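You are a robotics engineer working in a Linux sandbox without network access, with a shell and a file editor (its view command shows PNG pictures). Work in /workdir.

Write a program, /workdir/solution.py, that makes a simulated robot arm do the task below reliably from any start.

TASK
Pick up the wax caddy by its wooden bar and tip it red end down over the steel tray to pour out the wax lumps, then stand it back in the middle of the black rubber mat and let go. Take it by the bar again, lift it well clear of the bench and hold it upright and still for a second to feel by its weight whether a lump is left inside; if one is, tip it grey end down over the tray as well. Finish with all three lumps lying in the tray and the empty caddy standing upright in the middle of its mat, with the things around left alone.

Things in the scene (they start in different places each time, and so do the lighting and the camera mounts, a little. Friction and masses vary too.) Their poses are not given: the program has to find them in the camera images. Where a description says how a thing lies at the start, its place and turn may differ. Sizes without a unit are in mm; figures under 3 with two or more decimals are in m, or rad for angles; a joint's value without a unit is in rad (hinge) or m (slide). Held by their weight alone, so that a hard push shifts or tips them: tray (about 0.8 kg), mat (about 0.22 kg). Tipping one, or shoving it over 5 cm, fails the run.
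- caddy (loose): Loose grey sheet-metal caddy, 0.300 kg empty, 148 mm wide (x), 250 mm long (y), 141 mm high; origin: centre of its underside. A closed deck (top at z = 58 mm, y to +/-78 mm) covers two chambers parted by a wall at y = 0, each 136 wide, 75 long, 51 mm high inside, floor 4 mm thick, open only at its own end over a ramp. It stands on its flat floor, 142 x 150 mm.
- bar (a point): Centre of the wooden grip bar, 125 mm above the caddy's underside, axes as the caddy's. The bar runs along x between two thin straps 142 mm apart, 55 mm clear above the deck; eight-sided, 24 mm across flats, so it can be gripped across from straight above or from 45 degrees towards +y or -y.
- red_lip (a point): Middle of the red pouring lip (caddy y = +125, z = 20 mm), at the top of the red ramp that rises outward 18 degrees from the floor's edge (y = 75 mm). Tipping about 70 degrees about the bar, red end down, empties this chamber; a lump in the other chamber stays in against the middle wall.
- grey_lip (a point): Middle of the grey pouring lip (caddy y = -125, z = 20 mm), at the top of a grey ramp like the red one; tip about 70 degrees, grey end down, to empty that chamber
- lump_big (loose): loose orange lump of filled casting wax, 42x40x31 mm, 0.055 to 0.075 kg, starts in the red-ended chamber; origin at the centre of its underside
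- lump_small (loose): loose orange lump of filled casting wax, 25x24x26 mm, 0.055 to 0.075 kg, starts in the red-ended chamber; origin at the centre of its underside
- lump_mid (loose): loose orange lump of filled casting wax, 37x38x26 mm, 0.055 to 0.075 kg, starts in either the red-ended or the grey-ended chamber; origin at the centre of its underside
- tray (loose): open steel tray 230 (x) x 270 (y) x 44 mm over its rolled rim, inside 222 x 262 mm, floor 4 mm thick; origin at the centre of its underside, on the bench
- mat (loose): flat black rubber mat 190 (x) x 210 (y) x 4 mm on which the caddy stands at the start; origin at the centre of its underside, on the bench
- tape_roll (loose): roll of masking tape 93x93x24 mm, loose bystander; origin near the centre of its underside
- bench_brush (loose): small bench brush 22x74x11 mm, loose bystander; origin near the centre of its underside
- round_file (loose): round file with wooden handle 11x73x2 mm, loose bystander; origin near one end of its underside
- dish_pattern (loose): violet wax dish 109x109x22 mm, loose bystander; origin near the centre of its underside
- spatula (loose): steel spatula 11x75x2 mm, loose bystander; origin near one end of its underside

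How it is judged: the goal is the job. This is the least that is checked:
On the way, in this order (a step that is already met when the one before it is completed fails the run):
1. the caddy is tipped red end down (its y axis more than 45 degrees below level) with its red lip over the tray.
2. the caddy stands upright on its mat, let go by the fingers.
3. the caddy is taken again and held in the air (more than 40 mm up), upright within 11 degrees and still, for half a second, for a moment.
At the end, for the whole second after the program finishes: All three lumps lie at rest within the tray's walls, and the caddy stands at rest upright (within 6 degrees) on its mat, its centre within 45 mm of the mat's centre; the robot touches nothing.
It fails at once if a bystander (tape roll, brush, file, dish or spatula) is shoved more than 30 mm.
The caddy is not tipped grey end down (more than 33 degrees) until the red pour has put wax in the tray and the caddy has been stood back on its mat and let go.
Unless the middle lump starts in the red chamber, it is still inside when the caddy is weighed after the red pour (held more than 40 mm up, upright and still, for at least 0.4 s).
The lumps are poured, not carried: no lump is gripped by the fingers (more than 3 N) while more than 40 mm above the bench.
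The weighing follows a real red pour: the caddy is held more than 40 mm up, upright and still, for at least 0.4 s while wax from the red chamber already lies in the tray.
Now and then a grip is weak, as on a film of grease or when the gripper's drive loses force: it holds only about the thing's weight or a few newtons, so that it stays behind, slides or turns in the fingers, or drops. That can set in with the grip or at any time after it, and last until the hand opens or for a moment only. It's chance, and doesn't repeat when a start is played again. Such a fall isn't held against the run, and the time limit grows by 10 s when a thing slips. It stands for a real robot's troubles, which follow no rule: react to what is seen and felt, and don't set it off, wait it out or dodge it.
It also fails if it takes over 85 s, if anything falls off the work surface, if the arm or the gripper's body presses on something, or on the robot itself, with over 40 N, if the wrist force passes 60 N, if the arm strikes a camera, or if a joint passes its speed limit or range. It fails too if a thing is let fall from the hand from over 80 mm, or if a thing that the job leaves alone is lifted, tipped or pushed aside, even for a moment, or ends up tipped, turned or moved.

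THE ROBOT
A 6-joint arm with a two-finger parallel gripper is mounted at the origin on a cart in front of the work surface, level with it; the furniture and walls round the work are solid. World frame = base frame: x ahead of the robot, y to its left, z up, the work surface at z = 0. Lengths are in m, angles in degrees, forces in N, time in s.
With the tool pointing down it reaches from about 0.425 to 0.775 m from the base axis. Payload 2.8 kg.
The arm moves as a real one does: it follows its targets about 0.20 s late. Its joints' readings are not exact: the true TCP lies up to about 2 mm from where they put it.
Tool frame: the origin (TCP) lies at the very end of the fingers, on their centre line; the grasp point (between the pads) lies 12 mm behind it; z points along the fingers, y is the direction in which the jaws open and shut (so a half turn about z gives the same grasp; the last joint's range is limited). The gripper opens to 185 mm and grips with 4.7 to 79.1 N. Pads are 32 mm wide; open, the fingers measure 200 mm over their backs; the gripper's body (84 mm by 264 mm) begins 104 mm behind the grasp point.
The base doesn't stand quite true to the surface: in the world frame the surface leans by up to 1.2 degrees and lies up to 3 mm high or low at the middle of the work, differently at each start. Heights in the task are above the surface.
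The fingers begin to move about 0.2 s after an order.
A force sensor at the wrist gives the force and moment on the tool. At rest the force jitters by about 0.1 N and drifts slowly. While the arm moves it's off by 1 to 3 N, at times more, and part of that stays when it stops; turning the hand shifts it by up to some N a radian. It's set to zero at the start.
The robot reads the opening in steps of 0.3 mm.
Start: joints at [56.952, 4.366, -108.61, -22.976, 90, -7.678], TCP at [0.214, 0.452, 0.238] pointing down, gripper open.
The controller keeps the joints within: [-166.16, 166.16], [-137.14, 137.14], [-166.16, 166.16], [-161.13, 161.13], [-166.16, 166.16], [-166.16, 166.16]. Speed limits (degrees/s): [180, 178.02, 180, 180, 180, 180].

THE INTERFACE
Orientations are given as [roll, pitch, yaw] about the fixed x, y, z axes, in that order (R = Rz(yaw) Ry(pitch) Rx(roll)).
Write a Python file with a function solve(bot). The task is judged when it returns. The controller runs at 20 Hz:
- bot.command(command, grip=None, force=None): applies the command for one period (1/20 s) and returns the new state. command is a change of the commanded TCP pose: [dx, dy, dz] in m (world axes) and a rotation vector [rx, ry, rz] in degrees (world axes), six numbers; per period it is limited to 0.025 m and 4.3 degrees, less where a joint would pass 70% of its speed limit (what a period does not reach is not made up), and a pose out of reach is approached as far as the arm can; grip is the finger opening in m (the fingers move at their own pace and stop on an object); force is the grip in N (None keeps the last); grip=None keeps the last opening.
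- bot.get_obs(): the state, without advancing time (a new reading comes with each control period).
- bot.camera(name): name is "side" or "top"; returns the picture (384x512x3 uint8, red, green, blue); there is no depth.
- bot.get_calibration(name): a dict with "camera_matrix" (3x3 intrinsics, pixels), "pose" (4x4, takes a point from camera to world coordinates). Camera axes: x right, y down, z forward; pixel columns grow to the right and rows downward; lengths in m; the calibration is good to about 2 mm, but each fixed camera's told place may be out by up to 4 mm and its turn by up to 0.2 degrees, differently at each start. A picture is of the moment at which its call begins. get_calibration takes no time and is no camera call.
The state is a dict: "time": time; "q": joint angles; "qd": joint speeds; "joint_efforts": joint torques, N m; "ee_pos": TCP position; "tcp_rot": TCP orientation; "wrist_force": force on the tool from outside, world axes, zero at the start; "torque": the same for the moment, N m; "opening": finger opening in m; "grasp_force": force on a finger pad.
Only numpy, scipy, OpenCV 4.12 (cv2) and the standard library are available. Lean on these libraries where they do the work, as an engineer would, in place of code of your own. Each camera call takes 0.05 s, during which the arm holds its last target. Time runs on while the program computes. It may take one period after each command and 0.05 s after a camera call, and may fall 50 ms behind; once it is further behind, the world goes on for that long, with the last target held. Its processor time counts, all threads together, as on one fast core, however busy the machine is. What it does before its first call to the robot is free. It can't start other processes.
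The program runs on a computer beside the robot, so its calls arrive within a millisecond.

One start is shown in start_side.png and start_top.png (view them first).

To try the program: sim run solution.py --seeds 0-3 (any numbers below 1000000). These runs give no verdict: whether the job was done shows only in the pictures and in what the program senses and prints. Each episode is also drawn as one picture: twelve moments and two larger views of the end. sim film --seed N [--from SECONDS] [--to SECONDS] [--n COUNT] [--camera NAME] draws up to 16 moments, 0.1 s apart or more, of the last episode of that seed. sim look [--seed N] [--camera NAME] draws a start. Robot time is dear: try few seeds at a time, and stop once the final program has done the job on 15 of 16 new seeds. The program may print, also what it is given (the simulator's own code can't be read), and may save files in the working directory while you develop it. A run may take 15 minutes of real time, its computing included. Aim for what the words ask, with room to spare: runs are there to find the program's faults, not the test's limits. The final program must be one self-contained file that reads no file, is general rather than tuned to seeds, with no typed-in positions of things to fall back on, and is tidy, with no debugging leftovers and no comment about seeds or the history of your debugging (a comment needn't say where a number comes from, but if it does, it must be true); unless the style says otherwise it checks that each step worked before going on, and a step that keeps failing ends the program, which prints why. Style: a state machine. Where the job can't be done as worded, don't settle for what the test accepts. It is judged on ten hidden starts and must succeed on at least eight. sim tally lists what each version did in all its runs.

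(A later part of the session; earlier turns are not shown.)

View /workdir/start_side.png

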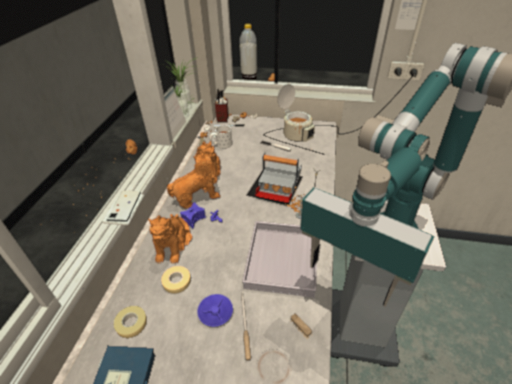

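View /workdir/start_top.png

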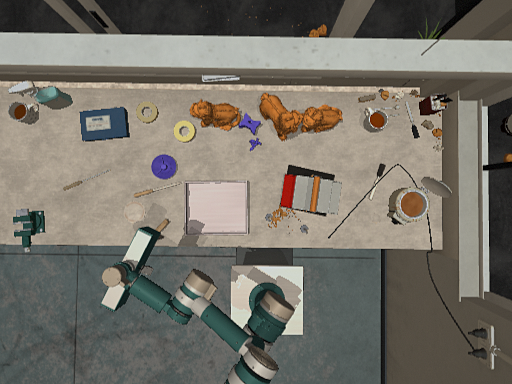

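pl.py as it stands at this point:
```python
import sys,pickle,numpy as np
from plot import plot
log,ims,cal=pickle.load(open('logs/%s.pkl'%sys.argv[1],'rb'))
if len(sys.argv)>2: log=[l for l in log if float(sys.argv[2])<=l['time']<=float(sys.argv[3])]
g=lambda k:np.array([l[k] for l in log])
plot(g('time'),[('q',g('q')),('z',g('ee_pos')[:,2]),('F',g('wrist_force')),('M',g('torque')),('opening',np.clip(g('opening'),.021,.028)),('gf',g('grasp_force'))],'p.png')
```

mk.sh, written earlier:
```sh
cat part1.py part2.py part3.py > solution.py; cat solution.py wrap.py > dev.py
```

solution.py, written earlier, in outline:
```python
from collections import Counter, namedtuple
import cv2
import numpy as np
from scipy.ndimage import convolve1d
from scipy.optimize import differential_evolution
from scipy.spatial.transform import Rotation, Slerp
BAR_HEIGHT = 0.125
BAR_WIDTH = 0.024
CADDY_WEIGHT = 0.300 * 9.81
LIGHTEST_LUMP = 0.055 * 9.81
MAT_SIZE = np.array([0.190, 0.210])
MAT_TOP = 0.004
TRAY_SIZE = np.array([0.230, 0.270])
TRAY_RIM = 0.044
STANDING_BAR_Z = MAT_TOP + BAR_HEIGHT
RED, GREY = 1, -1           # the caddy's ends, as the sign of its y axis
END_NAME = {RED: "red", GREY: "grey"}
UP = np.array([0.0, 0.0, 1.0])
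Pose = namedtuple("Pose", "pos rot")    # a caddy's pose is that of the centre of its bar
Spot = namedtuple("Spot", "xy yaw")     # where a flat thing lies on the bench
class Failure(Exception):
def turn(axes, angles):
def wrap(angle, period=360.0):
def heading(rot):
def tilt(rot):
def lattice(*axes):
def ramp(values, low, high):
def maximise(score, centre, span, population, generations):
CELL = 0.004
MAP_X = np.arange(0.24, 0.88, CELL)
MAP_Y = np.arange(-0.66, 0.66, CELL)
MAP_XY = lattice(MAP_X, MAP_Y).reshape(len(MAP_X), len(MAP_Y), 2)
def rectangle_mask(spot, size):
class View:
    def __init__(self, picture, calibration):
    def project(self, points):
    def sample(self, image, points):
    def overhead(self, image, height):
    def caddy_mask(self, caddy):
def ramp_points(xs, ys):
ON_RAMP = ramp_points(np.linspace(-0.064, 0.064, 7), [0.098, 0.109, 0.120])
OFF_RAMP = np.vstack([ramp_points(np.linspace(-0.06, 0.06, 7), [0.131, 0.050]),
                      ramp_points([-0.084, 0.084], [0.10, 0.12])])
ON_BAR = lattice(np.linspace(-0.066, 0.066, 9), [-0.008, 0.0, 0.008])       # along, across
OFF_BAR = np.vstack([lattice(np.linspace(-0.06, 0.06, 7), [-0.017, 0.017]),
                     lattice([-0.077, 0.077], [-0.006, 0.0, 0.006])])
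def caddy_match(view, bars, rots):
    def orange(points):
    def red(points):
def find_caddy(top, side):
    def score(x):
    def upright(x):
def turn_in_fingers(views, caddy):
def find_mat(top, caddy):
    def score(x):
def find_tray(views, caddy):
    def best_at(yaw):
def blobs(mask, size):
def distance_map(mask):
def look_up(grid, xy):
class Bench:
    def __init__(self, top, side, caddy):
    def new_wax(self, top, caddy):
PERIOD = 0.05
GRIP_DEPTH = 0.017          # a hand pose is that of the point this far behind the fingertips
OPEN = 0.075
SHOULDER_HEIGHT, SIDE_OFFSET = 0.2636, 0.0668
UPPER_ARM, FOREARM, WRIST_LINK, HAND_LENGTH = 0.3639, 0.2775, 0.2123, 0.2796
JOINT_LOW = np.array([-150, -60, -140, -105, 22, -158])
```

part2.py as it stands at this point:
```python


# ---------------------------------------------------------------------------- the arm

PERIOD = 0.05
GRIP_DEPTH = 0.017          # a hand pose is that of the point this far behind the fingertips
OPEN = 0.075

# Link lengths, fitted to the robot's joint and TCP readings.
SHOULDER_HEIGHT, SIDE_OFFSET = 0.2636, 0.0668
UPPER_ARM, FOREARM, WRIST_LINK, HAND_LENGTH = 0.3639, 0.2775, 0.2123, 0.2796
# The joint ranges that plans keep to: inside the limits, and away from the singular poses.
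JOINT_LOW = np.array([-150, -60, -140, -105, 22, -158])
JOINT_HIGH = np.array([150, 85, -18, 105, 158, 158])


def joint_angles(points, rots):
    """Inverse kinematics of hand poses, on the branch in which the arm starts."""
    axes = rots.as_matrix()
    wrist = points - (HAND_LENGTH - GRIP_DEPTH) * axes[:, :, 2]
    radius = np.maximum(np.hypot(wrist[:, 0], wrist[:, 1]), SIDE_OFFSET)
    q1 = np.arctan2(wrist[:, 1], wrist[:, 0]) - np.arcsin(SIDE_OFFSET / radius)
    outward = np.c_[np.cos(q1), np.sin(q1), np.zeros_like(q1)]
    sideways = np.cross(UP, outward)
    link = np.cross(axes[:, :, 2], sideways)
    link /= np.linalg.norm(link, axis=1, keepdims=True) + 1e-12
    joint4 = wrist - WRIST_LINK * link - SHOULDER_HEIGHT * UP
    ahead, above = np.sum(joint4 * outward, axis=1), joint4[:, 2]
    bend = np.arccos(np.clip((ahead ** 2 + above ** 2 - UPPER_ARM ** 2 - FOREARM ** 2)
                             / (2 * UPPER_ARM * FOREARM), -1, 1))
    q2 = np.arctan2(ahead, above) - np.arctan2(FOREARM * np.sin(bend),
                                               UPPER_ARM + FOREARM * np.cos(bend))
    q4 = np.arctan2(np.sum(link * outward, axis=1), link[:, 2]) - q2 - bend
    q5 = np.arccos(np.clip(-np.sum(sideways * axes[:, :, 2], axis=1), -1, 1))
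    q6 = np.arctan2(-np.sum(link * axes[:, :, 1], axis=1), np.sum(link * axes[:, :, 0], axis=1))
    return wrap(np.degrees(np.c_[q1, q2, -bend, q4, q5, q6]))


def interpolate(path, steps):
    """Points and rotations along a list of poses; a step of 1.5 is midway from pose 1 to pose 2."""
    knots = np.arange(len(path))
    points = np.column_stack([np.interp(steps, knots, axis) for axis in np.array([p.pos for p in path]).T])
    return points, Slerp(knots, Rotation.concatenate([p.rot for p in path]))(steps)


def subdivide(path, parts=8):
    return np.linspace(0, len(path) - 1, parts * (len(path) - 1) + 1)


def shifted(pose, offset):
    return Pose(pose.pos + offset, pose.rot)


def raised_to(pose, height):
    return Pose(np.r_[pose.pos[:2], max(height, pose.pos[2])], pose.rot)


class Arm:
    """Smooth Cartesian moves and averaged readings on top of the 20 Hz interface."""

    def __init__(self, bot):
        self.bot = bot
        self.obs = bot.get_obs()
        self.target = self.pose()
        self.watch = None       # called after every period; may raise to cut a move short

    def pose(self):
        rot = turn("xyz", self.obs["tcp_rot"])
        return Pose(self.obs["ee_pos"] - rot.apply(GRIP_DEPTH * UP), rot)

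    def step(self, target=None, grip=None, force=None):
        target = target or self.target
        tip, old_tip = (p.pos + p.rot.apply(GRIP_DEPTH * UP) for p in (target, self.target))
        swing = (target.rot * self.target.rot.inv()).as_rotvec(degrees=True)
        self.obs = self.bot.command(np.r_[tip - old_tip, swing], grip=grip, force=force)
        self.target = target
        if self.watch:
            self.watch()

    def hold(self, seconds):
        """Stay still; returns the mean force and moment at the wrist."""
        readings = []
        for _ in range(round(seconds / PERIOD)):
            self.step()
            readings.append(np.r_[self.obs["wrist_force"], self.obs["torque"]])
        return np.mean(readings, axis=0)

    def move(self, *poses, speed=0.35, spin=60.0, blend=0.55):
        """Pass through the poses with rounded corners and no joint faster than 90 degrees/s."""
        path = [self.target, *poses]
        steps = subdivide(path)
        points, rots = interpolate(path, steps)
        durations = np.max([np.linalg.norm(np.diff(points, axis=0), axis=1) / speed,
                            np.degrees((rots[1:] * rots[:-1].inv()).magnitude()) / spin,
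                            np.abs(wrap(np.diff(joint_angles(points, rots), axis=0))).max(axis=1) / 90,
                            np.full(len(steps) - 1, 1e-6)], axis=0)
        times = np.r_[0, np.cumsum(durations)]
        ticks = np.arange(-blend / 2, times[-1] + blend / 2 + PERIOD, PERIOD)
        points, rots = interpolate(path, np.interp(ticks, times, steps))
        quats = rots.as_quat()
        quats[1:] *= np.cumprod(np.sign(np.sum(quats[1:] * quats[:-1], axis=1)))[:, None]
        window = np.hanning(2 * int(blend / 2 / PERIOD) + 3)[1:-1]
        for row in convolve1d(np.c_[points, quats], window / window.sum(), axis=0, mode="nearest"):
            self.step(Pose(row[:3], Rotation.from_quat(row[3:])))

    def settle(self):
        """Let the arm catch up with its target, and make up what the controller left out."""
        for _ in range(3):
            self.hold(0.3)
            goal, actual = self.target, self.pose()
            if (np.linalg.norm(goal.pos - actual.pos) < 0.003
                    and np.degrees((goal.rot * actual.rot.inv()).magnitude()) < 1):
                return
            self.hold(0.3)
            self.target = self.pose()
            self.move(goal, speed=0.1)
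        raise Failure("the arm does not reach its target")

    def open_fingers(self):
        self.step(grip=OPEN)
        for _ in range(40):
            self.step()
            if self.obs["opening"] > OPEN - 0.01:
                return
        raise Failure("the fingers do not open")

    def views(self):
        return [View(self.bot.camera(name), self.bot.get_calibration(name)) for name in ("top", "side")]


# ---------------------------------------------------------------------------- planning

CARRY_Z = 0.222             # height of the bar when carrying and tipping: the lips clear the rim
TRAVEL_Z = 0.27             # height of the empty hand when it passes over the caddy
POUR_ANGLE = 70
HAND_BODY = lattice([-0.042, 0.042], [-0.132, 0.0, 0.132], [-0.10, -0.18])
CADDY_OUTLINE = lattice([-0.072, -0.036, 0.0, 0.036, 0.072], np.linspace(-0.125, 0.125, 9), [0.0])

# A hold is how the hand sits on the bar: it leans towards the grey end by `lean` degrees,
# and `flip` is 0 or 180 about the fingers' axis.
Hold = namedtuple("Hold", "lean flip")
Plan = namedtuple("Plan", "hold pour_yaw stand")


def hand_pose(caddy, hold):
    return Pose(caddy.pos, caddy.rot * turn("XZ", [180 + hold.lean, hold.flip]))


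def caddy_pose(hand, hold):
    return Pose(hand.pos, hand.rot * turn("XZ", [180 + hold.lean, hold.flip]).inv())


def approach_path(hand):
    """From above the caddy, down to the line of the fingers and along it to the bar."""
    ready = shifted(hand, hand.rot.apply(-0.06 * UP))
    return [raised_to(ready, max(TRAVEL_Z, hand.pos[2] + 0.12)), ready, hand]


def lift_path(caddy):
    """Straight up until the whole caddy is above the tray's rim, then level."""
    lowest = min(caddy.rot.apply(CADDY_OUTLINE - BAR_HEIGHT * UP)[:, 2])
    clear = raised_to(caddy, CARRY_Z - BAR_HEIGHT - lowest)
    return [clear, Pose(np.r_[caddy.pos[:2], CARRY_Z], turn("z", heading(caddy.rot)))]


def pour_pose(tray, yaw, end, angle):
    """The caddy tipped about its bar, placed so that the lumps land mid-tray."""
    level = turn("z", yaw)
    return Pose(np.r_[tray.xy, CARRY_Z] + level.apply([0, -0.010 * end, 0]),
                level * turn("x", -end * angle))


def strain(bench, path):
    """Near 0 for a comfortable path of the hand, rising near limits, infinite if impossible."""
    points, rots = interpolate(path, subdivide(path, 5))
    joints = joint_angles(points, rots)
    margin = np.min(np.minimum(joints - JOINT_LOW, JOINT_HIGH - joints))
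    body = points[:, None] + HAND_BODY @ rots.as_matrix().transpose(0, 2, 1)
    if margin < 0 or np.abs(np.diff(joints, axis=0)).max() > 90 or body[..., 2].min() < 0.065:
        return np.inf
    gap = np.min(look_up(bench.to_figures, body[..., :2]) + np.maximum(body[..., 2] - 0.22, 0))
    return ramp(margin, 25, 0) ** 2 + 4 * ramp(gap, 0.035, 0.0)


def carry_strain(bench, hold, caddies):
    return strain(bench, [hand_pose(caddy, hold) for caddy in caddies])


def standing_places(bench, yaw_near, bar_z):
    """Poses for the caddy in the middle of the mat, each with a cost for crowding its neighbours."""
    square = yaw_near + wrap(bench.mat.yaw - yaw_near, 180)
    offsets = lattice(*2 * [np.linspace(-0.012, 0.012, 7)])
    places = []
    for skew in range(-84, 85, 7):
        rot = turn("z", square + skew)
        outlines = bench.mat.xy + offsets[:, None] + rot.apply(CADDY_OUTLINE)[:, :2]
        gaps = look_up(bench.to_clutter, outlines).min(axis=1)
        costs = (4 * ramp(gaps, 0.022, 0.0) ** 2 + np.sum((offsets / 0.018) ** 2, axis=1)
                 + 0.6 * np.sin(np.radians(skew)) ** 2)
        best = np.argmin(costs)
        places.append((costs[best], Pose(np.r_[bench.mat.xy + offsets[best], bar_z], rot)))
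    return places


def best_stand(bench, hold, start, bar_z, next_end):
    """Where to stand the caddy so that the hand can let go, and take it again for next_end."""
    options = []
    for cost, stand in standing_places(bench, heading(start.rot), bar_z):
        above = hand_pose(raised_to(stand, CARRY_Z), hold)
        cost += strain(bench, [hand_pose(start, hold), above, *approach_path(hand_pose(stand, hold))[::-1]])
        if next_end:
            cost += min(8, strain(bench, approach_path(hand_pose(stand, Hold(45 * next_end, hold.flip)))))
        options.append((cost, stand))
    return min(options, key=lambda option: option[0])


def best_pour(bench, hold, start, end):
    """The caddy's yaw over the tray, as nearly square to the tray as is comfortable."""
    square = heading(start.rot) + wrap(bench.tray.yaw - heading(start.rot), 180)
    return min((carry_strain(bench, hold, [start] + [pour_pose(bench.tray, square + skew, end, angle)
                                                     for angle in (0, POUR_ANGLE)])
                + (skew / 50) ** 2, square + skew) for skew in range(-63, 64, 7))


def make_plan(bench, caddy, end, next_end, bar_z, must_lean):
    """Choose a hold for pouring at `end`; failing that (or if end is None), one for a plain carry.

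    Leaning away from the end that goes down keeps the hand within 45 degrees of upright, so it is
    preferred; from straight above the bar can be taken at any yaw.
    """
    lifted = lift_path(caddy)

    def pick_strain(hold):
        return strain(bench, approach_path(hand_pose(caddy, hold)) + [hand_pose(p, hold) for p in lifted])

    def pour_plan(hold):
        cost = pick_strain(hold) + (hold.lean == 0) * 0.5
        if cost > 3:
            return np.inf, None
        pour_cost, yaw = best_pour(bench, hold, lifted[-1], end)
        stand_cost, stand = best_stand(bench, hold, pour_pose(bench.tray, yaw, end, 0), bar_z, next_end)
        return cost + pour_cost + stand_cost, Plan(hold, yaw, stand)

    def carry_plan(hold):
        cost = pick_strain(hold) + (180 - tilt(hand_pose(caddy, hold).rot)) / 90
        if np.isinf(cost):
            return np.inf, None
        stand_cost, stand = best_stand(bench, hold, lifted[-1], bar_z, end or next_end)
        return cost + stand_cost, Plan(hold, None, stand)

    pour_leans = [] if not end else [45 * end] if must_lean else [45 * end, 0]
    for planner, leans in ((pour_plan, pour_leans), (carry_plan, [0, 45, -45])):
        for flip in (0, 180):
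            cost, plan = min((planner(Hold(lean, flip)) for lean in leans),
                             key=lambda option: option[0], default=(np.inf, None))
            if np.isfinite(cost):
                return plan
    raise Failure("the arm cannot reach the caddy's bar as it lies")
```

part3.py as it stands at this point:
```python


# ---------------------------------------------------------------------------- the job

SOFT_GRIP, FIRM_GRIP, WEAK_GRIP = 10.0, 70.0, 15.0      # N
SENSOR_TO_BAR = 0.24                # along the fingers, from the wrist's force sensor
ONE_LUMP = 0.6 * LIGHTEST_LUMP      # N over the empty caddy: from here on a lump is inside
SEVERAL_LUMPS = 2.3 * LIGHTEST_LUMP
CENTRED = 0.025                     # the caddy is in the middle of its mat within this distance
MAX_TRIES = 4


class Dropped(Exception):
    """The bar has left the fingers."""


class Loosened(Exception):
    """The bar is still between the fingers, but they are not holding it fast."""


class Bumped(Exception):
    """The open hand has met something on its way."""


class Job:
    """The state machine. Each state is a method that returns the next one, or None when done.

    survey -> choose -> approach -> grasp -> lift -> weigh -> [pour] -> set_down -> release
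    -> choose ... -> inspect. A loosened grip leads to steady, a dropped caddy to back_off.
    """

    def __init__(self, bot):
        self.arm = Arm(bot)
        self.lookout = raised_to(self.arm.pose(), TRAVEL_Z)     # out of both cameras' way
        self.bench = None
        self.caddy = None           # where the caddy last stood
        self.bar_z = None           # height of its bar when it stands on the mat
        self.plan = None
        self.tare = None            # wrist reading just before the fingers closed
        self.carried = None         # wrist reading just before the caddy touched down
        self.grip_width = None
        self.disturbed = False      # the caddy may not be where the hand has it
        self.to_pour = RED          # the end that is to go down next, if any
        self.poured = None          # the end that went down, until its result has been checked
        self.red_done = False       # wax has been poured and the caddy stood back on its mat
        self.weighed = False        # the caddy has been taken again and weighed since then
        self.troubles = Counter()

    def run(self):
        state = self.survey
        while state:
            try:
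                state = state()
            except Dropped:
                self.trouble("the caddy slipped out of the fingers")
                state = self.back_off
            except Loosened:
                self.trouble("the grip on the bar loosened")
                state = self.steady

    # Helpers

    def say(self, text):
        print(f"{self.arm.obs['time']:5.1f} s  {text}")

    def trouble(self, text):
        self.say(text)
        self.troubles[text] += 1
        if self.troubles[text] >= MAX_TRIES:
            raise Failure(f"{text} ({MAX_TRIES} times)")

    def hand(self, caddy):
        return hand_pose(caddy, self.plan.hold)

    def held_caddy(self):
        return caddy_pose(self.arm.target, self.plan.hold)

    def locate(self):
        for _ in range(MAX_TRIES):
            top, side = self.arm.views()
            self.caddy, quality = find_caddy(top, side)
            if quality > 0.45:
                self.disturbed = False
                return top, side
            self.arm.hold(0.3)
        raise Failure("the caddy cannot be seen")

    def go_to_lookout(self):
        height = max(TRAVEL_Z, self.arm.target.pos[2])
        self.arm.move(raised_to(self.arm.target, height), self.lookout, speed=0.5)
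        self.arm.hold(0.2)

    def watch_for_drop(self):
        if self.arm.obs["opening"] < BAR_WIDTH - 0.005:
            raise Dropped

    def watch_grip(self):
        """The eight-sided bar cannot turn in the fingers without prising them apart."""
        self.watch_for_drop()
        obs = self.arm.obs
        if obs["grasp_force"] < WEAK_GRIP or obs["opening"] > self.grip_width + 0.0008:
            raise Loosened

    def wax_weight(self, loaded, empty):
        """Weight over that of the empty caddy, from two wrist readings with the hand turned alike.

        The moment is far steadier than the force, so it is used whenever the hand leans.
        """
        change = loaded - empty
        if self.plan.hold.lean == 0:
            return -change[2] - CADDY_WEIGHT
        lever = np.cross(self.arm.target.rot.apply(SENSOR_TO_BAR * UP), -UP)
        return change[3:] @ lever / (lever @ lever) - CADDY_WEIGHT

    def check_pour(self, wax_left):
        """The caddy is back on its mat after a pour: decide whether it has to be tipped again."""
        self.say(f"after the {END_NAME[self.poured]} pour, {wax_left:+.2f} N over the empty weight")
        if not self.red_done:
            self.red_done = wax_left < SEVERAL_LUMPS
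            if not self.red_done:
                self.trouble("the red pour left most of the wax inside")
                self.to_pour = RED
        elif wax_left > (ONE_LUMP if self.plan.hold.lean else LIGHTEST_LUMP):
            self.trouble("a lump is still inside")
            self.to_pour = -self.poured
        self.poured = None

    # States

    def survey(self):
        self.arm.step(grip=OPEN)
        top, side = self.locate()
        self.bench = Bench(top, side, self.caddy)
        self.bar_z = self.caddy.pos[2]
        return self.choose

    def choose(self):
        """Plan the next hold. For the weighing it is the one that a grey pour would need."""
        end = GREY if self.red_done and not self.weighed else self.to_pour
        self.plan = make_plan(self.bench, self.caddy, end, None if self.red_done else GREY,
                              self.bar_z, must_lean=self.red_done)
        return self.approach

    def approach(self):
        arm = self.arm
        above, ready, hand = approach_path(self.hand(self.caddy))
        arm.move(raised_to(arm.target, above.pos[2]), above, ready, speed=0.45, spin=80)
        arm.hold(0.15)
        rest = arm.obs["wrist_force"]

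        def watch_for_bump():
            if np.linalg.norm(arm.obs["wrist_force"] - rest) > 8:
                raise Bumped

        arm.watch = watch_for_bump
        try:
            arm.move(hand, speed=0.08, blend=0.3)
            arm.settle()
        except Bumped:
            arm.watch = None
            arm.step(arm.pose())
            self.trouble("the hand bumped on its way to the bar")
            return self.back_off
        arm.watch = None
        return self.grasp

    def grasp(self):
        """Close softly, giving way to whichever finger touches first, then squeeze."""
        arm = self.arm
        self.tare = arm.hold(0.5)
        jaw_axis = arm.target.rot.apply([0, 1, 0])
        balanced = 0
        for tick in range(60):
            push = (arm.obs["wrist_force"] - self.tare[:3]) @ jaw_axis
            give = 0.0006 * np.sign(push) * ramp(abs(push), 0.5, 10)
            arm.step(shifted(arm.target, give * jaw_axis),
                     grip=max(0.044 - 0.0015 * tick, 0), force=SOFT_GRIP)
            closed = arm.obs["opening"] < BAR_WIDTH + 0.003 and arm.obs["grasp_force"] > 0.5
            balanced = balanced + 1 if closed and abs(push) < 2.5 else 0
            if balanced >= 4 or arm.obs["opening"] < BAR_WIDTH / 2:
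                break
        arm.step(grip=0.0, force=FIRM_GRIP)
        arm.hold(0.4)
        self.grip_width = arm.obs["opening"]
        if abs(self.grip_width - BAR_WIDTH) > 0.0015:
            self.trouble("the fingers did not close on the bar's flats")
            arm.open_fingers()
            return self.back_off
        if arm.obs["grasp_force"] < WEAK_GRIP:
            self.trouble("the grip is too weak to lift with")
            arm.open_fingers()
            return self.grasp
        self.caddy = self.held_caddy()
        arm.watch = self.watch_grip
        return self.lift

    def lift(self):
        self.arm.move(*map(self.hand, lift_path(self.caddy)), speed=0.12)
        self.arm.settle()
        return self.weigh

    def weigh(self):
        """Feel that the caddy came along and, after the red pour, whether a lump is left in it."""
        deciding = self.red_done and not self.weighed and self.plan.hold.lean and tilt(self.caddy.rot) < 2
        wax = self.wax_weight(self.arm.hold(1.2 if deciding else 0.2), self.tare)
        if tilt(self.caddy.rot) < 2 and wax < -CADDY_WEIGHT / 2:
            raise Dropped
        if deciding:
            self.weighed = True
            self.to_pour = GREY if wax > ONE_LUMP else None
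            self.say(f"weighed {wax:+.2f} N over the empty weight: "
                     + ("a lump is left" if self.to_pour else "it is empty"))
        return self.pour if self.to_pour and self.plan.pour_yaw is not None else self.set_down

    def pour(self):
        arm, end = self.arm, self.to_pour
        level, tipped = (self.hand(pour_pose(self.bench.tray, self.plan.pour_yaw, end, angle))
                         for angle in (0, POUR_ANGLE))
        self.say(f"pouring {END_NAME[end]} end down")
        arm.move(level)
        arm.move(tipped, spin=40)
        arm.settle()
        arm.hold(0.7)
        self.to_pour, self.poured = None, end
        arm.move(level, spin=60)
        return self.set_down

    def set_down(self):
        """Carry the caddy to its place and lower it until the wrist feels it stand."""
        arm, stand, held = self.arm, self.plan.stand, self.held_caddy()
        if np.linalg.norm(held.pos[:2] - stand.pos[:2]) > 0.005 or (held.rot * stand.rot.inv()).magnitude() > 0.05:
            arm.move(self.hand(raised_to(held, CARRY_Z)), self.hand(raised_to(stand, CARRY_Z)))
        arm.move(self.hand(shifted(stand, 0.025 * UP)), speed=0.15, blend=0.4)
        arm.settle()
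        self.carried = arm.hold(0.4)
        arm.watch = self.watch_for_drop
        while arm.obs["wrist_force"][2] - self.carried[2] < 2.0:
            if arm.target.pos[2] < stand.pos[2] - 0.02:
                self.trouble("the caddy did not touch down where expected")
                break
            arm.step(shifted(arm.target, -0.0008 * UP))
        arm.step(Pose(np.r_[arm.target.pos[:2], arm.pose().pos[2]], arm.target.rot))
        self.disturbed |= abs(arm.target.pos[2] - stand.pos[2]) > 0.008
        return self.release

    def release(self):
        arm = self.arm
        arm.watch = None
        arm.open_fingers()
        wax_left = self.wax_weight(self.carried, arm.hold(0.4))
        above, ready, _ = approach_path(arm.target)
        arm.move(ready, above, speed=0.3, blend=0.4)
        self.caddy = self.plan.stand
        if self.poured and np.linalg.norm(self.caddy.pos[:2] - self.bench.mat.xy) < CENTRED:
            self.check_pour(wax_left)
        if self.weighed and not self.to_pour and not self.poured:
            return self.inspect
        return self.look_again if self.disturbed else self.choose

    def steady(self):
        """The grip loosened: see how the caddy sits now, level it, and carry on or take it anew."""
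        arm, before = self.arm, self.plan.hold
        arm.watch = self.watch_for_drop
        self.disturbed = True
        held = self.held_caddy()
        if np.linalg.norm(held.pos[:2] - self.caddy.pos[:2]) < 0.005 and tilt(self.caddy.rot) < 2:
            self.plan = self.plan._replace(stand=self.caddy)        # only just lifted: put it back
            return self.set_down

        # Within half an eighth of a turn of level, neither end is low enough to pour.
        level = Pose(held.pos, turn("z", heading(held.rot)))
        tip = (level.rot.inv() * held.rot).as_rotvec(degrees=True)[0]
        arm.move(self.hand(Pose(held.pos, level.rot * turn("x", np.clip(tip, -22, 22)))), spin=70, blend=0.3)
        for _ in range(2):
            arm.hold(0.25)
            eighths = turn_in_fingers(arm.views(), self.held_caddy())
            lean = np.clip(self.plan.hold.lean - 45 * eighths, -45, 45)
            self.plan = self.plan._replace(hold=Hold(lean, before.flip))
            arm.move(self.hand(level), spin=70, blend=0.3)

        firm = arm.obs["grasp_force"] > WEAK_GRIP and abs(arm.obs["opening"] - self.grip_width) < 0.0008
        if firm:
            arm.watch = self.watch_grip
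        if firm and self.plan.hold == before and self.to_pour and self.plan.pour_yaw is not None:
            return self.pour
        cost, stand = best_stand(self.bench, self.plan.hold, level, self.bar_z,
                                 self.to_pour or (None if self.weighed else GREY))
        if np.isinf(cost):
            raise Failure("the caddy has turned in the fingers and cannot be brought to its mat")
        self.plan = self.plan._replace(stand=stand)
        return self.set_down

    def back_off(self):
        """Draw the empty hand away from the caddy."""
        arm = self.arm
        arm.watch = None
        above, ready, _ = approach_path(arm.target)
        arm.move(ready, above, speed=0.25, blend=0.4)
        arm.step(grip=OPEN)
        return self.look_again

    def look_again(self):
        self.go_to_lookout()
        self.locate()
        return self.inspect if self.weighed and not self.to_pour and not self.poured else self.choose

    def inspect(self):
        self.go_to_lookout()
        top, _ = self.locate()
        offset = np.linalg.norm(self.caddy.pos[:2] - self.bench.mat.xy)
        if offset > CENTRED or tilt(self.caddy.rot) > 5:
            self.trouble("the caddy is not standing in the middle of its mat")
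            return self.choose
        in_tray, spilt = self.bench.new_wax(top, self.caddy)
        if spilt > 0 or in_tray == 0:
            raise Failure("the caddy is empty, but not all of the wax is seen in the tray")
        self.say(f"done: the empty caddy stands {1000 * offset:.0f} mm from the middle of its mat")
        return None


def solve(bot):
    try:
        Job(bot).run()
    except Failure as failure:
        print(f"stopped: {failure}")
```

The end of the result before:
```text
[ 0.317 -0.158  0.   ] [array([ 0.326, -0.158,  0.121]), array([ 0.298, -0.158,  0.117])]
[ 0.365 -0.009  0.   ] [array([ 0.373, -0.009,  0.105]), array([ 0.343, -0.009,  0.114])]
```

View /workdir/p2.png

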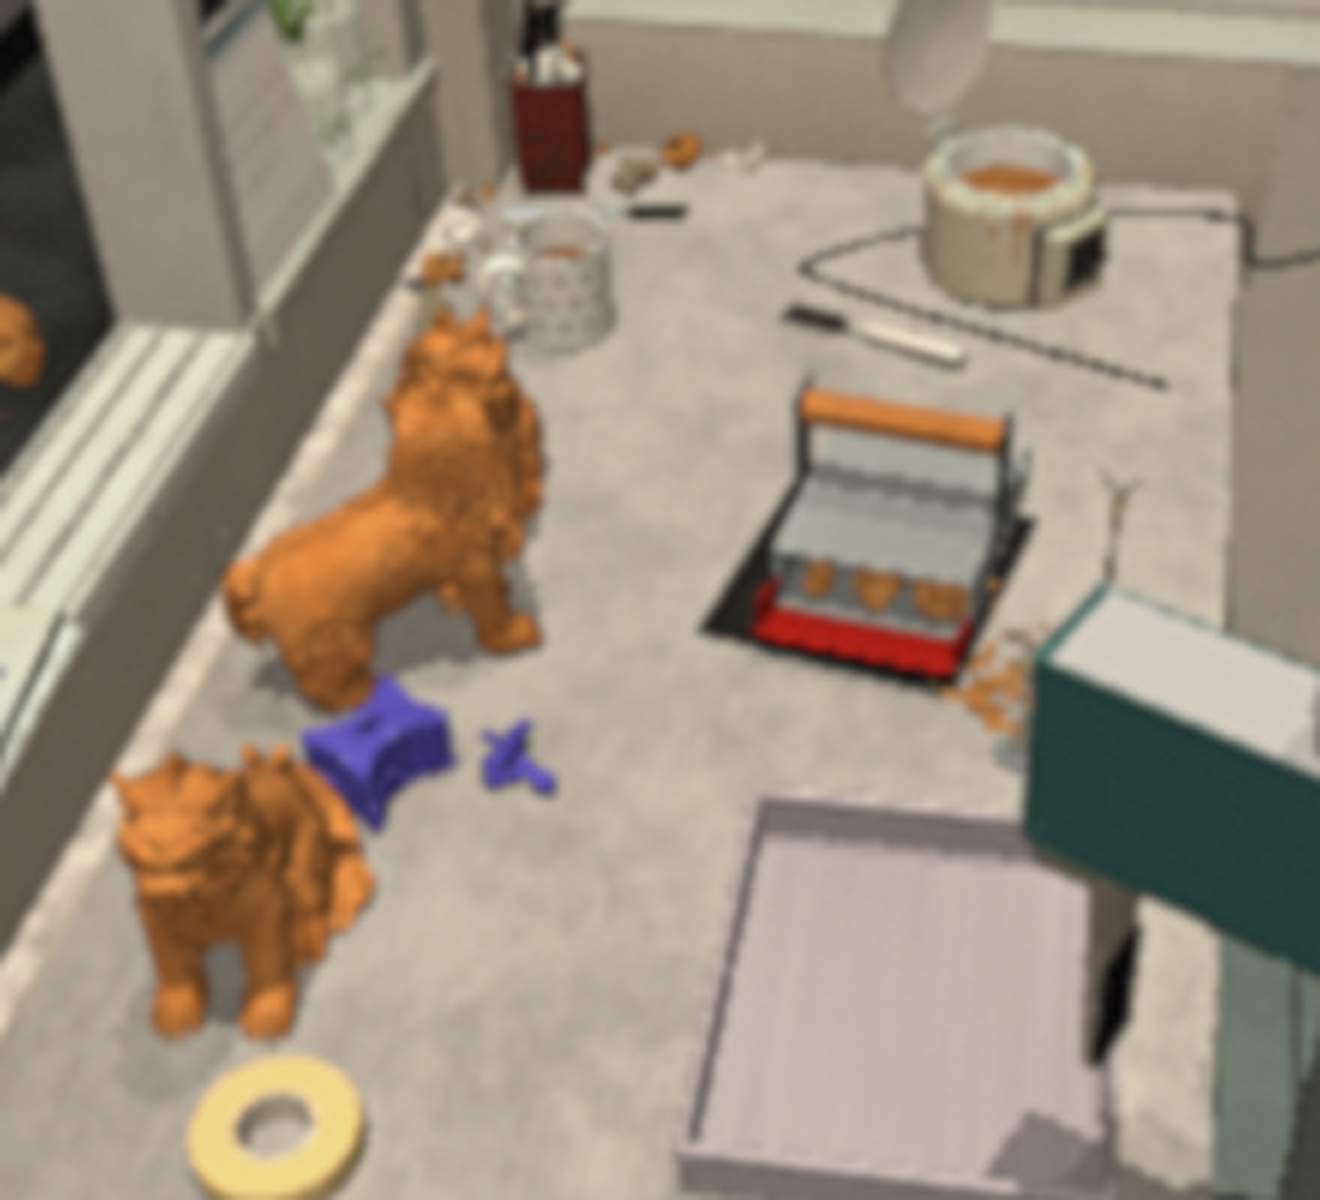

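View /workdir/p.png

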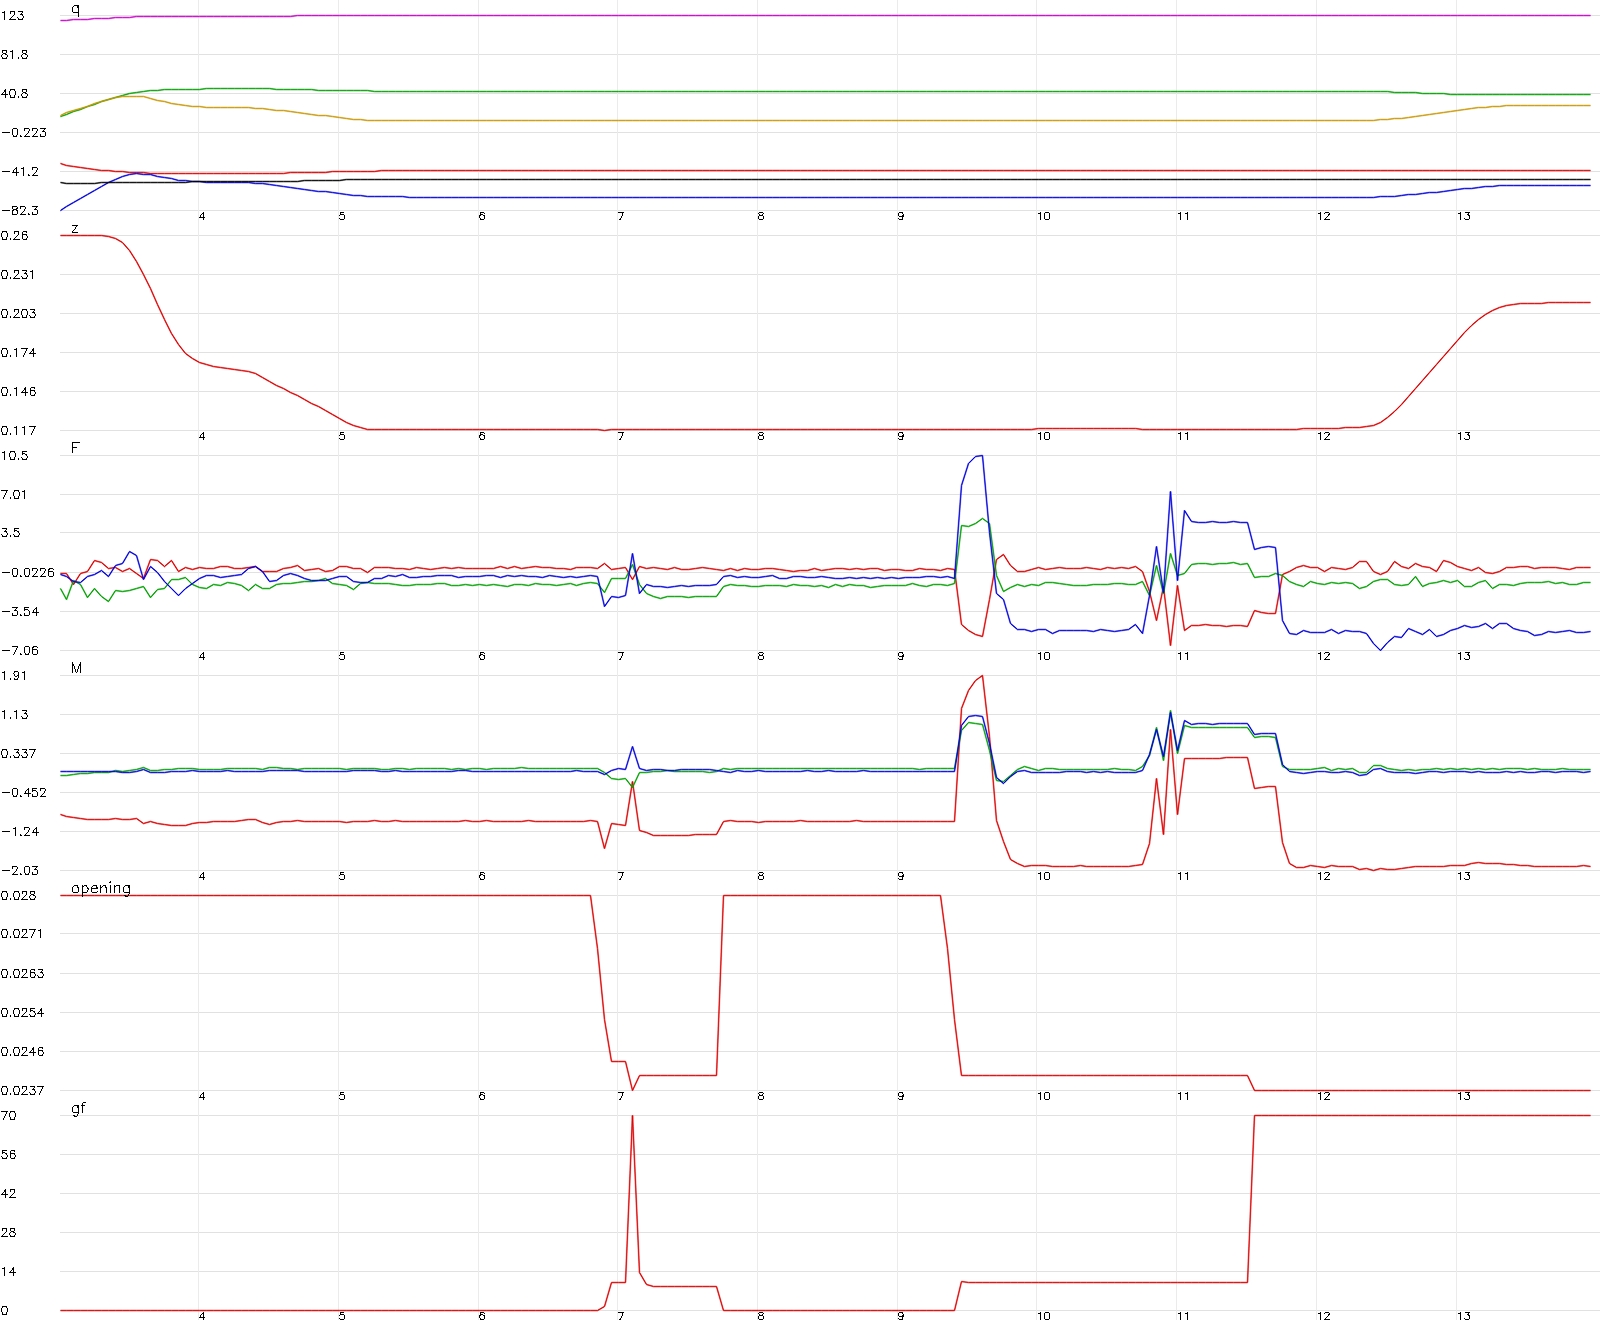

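```bash
cd /workdir; cat > w.py <<'E'
import pickle,numpy as np,sys,glob,itertools
from lib import *
np.set_printoptions(precision=3,suppress=True,linewidth=160)
for f in sys.argv[1:]:
    log=pickle.load(open(f'logs/{f}.pkl','rb'))[0]
    segs=[(k,list(g)) for k,g in itertools.groupby(log,lambda l:l['state'])]
    m=lambda L:np.mean([np.r_[l['wrist_force'],l['torque']] for l in L],0)
    print(f,' '.join('%s %.1f'%(k,len(g)/20) for k,g in segs))
    for k,g in segs:
        if k=='grasp': tare=m(g[:10])
        if k=='weigh' and len(g)>10:
            r=turn('z',heading(turn('xyz',g[0]['tcp_rot']))).inv();d=m(g)-tare;print('   F',r.apply(d[:3]),'M',r.apply(d[3:]),g[0]['opening'],g[0]['grasp_force'])
E
python3 w.py 96314 7856 42993 12418 732; python3 pl.py 96314 26 35
```

View /workdir/p.png

```text
96314 survey 0.1 approach 3.3 grasp 2.1 lift 1.6 weigh 0.2 pour 8.8 set_down 5.5 release 1.9 approach 3.5 grasp 1.9 lift 2.9 weigh 1.2 set_down 3.5 release 1.9 inspect 1.8
   F [ 0.07  -0.098 -2.942] M [0.467 0.011 0.009] 0.0234 69.94187597103888
7856 survey 0.1 approach 4.5 grasp 6.5 lift 1.7 weigh 0.2 pour 7.1 set_down 5.3 release 1.9 approach 3.6 grasp 1.9 lift 1.7 weigh 1.2 set_down 3.5 release 1.9 inspect 2.2
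   F [ 0.014 -0.098 -2.884] M [ 0.496 -0.023  0.013] 0.023712 69.99922020826489
42993 survey 0.1 approach 3.5 grasp 2.1 lift 1.7 weigh 0.2 pour 7.2 set_down 5.5 release 1.9 approach 3.6 grasp 2.0 lift 1.7 weigh 1.2 pour 7.2 set_down 5.4 release 1.9 inspect 2.1
   F [ 0.192 -0.056 -3.88 ] M [ 0.622  0.015 -0.002] 0.023712 69.9815675150603
12418 survey 0.1 approach 3.3 grasp 2.1 lift 1.7 weigh 0.2 pour 1.2 steady 1.7 pour 6.5 set_down 5.3 release 1.8 look_again 1.9 approach 3.4 grasp 2.2 lift 1.6 weigh 1.2 set_down 4.0 release 1.9 inspect 2.2
   F [ 0.015  0.015 -3.141] M [ 0.501  0.004 -0.007] 0.023712 69.93611976038665
732 survey 0.1 approach 4.1 grasp 1.9 lift 1.7 weigh 0.2 pour 6.8 set_down 5.0 release 1.9 approach 3.5 grasp 1.9 lift 1.7 weigh 1.2 set_down 3.5 release 1.9 inspect 2.3
   F [-0.077  0.028 -2.983] M [ 0.508 -0.015 -0.003] 0.023712 69.9674152303487
```

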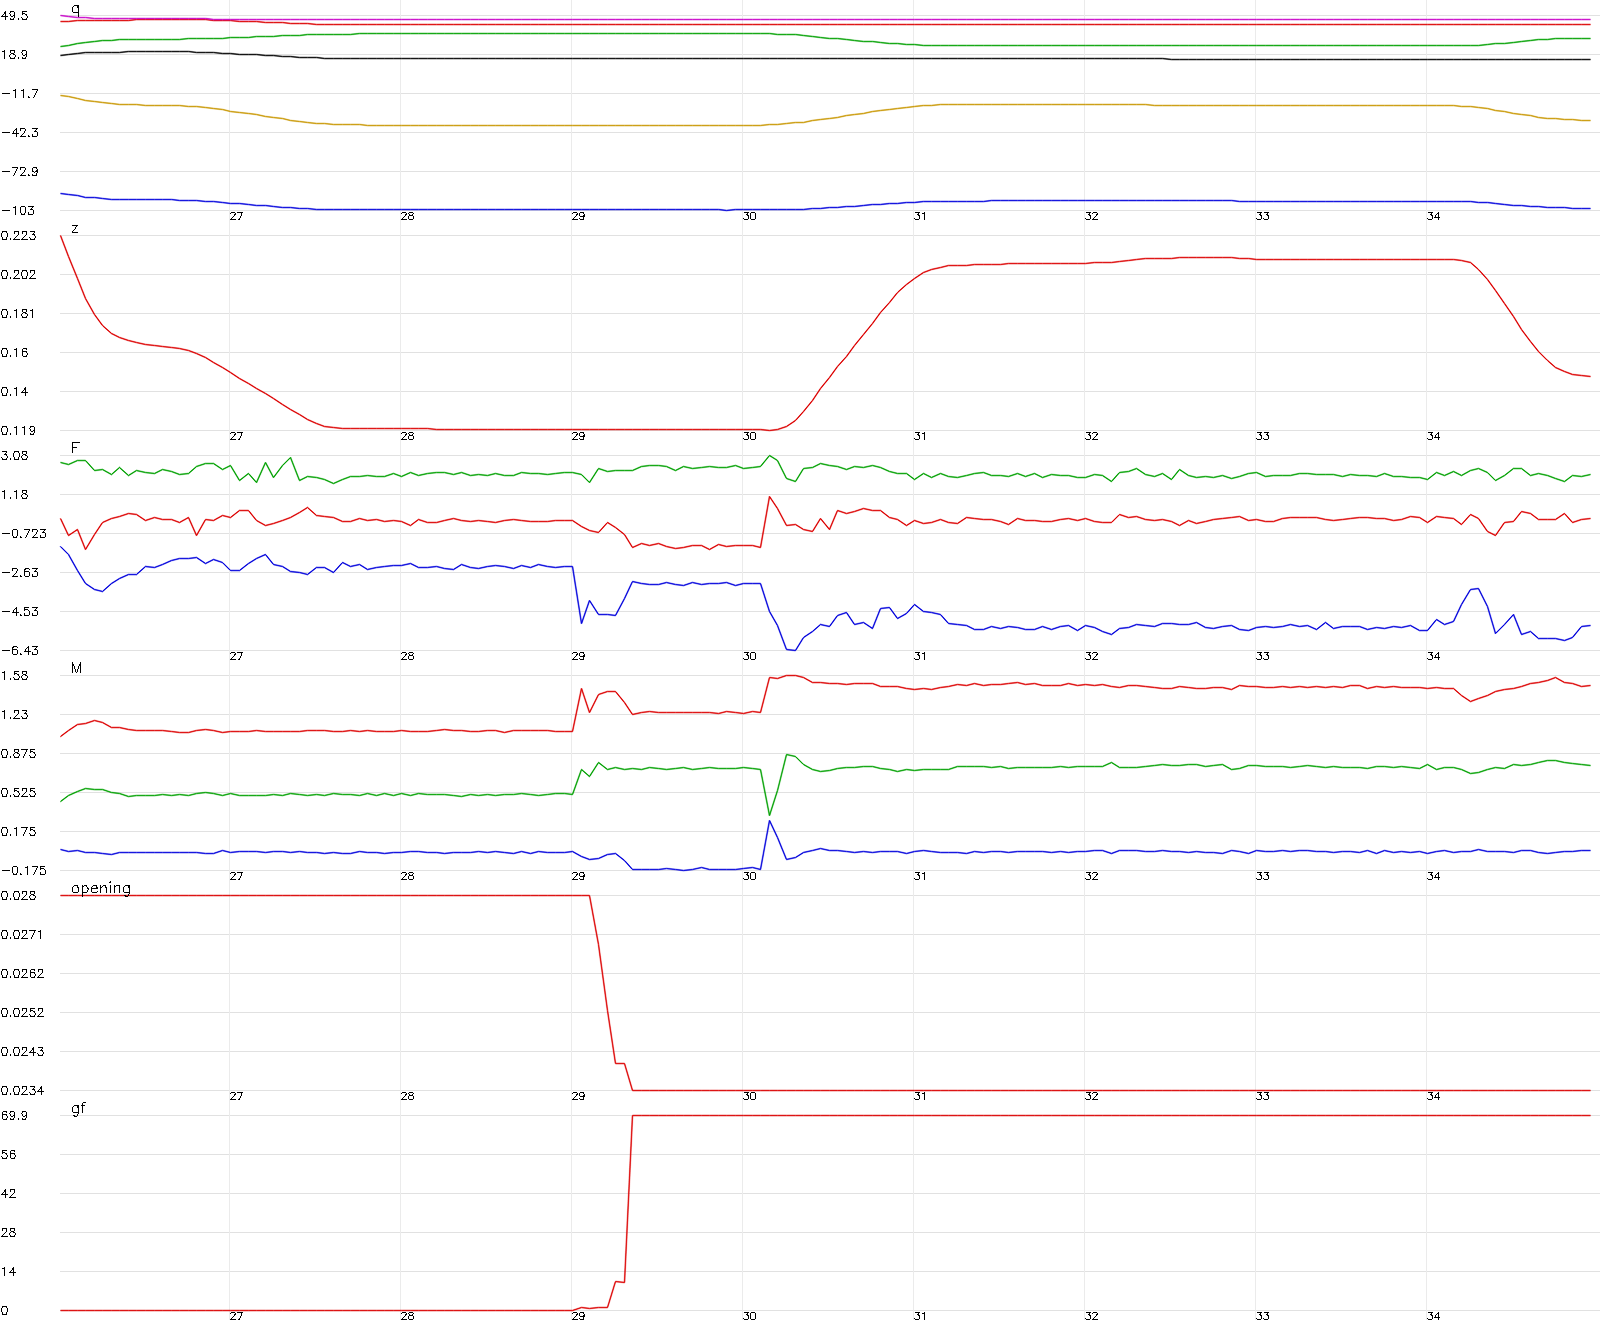

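```bash
cd /workdir; python3 - <<'E'
def sub(s,a,b):
    assert s.count(a)==1,(a,s.count(a)); return s.replace(a,b)
s=open('part2.py').read()
s=sub(s,"OPEN = 0.075\n","OPEN = 0.075\nHAND_MOMENT = 1.43          # N m at the wrist from the hand's own weight, were it held level\n")
s=sub(s,'''returns the mean force and moment at the wrist."""''','''returns the mean wrist force and moment, less the hand's own moment."""''')
s=sub(s,'''            readings.append(np.r_[self.obs["wrist_force"], self.obs["torque"]])''','''            own = HAND_MOMENT * np.cross(self.pose().rot.apply(UP), -UP)
            readings.append(np.r_[self.obs["wrist_force"], self.obs["torque"] - own])''')
s=sub(s,"speed=0.35, spin=60.0, blend=0.55):","speed=0.35, climb=0.15, spin=60.0, blend=0.55):")
s=sub(s,'''axis=1) / speed,
''','''axis=1) / speed,
                            np.abs(np.diff(points[:, 2])) / climb,
''')
s=sub(s,"< 0.003\n","< 0.008\n"); s=sub(s,".magnitude()) < 1):",".magnitude()) < 2.5):")
s=sub(s,'''CARRY_Z = 0.222             # height of the bar when carrying and tipping: the lips clear the rim
TRAVEL_Z = 0.27             # height of the empty hand when it passes over the caddy
''','''CARRY_Z = 0.222             # height of the bar when carrying and tipping: the lips clear the rim
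TRAVEL_Z = 0.275            # height of the empty hand over the caddy, and of the bar in a high carry
# The strip of bench nearest the base, short of the arm's working range, is never taken to be
# clear: wire stands there are too thin for the cameras. Nothing passes low over it.
NEAR_STRIP, NEAR_STRIP_HEIGHT = 0.405, 0.14
''')
s=sub(s,'''def pour_pose(''','''def swept_outline(caddies):
    """Where the caddy's footprint passes along a list of poses."""
    points, rots = interpolate(caddies, subdivide(caddies))
    return (points[:, None] + CADDY_OUTLINE @ rots.as_matrix().transpose(0, 2, 1))[..., :2]


def carry_path(start, goal):
    """From above one pose of the caddy to above another: low, unless it crosses the near strip."""
    near = np.linalg.norm(swept_outline([start, goal]), axis=-1).min() < NEAR_STRIP + 0.01
    return [Pose(np.r_[p.pos[:2], TRAVEL_Z if near else CARRY_Z], p.rot) for p in (start, goal)]


def pour_pose(''')
s=sub(s,'''    gap = np.min(look_up''','''    if np.any((np.linalg.norm(body[..., :2], axis=-1) < NEAR_STRIP) & (body[..., 2] < NEAR_STRIP_HEIGHT)):
        return np.inf
    gap = np.min(look_up''')
s=sub(s,'''    return strain(bench, [hand_pose(caddy, hold) for caddy in caddies])
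''','''    gap = look_up(bench.to_figures, swept_outline(caddies)).min()
    return strain(bench, [hand_pose(caddy, hold) for caddy in caddies]) + 2 * ramp(gap, 0.02, 0.0)
''')
s=sub(s,'''        costs = (4 * ramp(gaps, 0.022, 0.0) ** 2 + np.sum((offsets / 0.018) ** 2, axis=1)
                 + 0.6''','''        inmost = np.linalg.norm(outlines, axis=-1).min(axis=1)
        costs = (4 * ramp(gaps, 0.022, 0.0) ** 2 + 2 * ramp(inmost, NEAR_STRIP, NEAR_STRIP - 0.05)
                 + np.sum((offsets / 0.018) ** 2, axis=1) + 0.6''')
s=sub(s,'''        above = hand_pose(raised_to(stand, CARRY_Z), hold)
        cost += strain(bench, [hand_pose(start, hold), above, *approach_path(hand_pose(stand, hold))[::-1]])
        if next_end:
            cost += min(8, strain(bench, approach_path(hand_pose(stand, Hold(45 * next_end, hold.flip)))))
''','''        cost += strain(bench, approach_path(hand_pose(stand, hold)))
        if np.isfinite(cost):
            cost += carry_strain(bench, hold, carry_path(start, stand))
        if np.isfinite(cost) and next_end:
            next_hand = hand_pose(stand, Hold(45 * next_end, hold.flip))
            cost += min(8, strain(bench, approach_path(next_hand) + [raised_to(next_hand, TRAVEL_Z)]))
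''')
a=s.index("    return min((carry_strain(bench, hold, [start]");b=s.index("def make_plan")
s=s[:a]+'''    options = []
    for skew in range(-63, 64, 9):
        level, *tipping = (pour_pose(bench.tray, square + skew, end, angle) for angle in POUR_STAGES)
        cost = carry_strain(bench, hold, carry_path(start, level) + tipping)
        options.append((cost + (skew / 50) ** 2, square + skew))
    return min(options)


'''+s[b:]
s=sub(s,"POUR_ANGLE = 70\n","POUR_STAGES = (0, 30, 70)   # level, down at pouring height before any lump slides, fully tipped\n")
open('part2.py','w').write(s)

s=open('part3.py').read()
s=sub(s,"np.cross(self.arm.target.rot.apply(SENSOR","np.cross(self.arm.pose().rot.apply(SENSOR")
s=sub(s,"abs(push) < 2.5 else","abs(push) < 5 else")
s=sub(s,'''        level, tipped = (self.hand(pour_pose(self.bench.tray, self.plan.pour_yaw, end, angle))
                         for angle in (0, POUR_ANGLE))
''','''        level, lowered, tipped = (pour_pose(self.bench.tray, self.plan.pour_yaw, end, angle)
                                  for angle in POUR_STAGES)
''')
s=sub(s,'''        arm.move(level)
        arm.move(tipped, spin=40)
''','''        self.carry(*carry_path(self.held_caddy(), level))
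        self.carry(lowered, tipped, spin=40)
''')
s=sub(s,"        arm.move(level, spin=60)\n","        self.carry(lowered, carry_path(level, self.plan.stand)[0])\n")
s=sub(s,'''        if np.linalg.norm(held.pos[:2] - stand.pos[:2]) > 0.005 or (held.rot * stand.rot.inv()).magnitude() > 0.05:
            arm.move(self.hand(raised_to(held, CARRY_Z)), self.hand(raised_to(stand, CARRY_Z)))
        arm.move(self.hand(shifted(stand, 0.025 * UP)), speed=0.15, blend=0.4)
''','''        in_line = (np.linalg.norm(held.pos[:2] - stand.pos[:2]) < 0.005
                   and abs(wrap(heading(held.rot) - heading(stand.rot))) < 3)
        self.carry(*([] if in_line else carry_path(held, stand)), shifted(stand, 0.025 * UP))
''')
s=sub(s,'''    def hand(self, caddy):
        return hand_pose(caddy, self.plan.hold)
''','''    def carry(self, *caddies, **pace):
        self.arm.move(*(hand_pose(caddy, self.plan.hold) for caddy in caddies), **pace)
''')
s=sub(s,"approach_path(self.hand(self.caddy))","approach_path(hand_pose(self.caddy, self.plan.hold))")
s=sub(s,"self.arm.move(*map(self.hand, lift_path(self.caddy)), speed=0.12)","self.carry(*lift_path(self.caddy), speed=0.12)")
s=sub(s,"above, ready, speed=0.45, spin=80)","above, ready, speed=0.45, climb=0.3, spin=80)")
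s=sub(s,"arm.move(ready, above, speed=0.3, blend=0.4)","arm.move(ready, above, climb=0.3, blend=0.4)")
s=sub(s,"arm.move(ready, above, speed=0.25, blend=0.4)","arm.move(ready, above, climb=0.3, blend=0.4)")
s=sub(s,'''        level = Pose(held.pos, turn("z", heading(held.rot)))
''','''        level = Pose(held.pos, turn("z", heading(held.rot)))
        level = raised_to(level, carry_path(level, level)[0].pos[2])
''')
s=sub(s,'''arm.move(self.hand(Pose(held.pos, level.rot * turn("x", np.clip(tip, -22, 22)))), spin=70, blend=0.3)''','''self.carry(Pose(level.pos, level.rot * turn("x", np.clip(tip, -22, 22))), spin=70, blend=0.3)''')
s=sub(s,"arm.move(self.hand(level), spin=70, blend=0.3)","self.carry(level, spin=70, blend=0.3)")
open('part3.py','w').write(s)
E
sh mk.sh; cat > tplan.py <<'E'
import pickle,glob,time
from solution import *
np.set_printoptions(precision=3,suppress=True,linewidth=160)
d=pickle.load(open('data/s00.pkl','rb'));V=[View(d[n],d[n+'_cal']) for n in('top','side')]
c,q=find_caddy(*V);b=Bench(*V,c)
rng=np.random.default_rng(0);from collections import Counter;C=Counter();T=[];W=[]
rot=turn('xyz',d['obs']['tcp_rot']);home=raised_to(Pose(d['obs']['ee_pos'],rot),TRAVEL_Z)
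def jr(P):
    q=joint_angles(*interpolate(P,subdivide(P)));W.append(q)
for i in range(200):
    s=rng.choice([-1,1]);pol=lambda r,a:r*np.array([np.cos(np.radians(a)),np.sin(np.radians(a))])
    xy=pol(rng.uniform(.48,.65),s*rng.uniform(11,36));yaw=rng.uniform(-45,45)
    b.mat=Spot(xy+rng.uniform(-.015,.015,2),yaw+rng.uniform(-14,14));b.tray=Spot(pol(rng.uniform(.42,.68),-s*rng.uniform(11,36)),rng.uniform(-12,12));b.to_clutter[:]=1
    c=Pose(np.r_[xy,.129],turn('z',yaw))
    try:
        t=time.process_time();pl=make_plan(b,c,RED,GREY,.129,False);T.append(time.process_time()-t);p2=make_plan(b,pl.stand,GREY,None,.129,True)
        C[pl.hold.lean,pl.pour_yaw is None,p2.pour_yaw is None]+=1
        C['high',carry_path(c,pour_pose(b.tray,pl.pour_yaw or 0,1,0))[0].pos[2]]+=1
        A=lambda cc,p:approach_path(hand_pose(cc,p.hold))[0]
        jr([home,A(c,pl)]);jr([A(pl.stand,pl),A(pl.stand,p2)]);jr([A(p2.stand,p2),home]);jr([A(pl.stand,pl),home])
        if pl.pour_yaw is None or p2.pour_yaw is None: print(xy,round(yaw),b.tray.xy,pl.pour_yaw,p2.pour_yaw,round(heading(pl.stand.rot)))
    except Failure as e: print(xy,yaw,e)
print(C,max(T));W=np.vstack(W);print(W.min(0),W.max(0))
E
OMP_NUM_THREADS=1 python3 tplan.py
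```

```text
Counter({('high', np.float64(0.275)): 131, (45, False, False): 106, (0, False, False): 94, ('high', np.float64(0.222)): 69}) 0.20298751699999684
[ -63.534  -33.878 -136.639  -66.709   45.     -75.473] [ 56.966  49.714 -27.048  59.527 135.     67.949]
```

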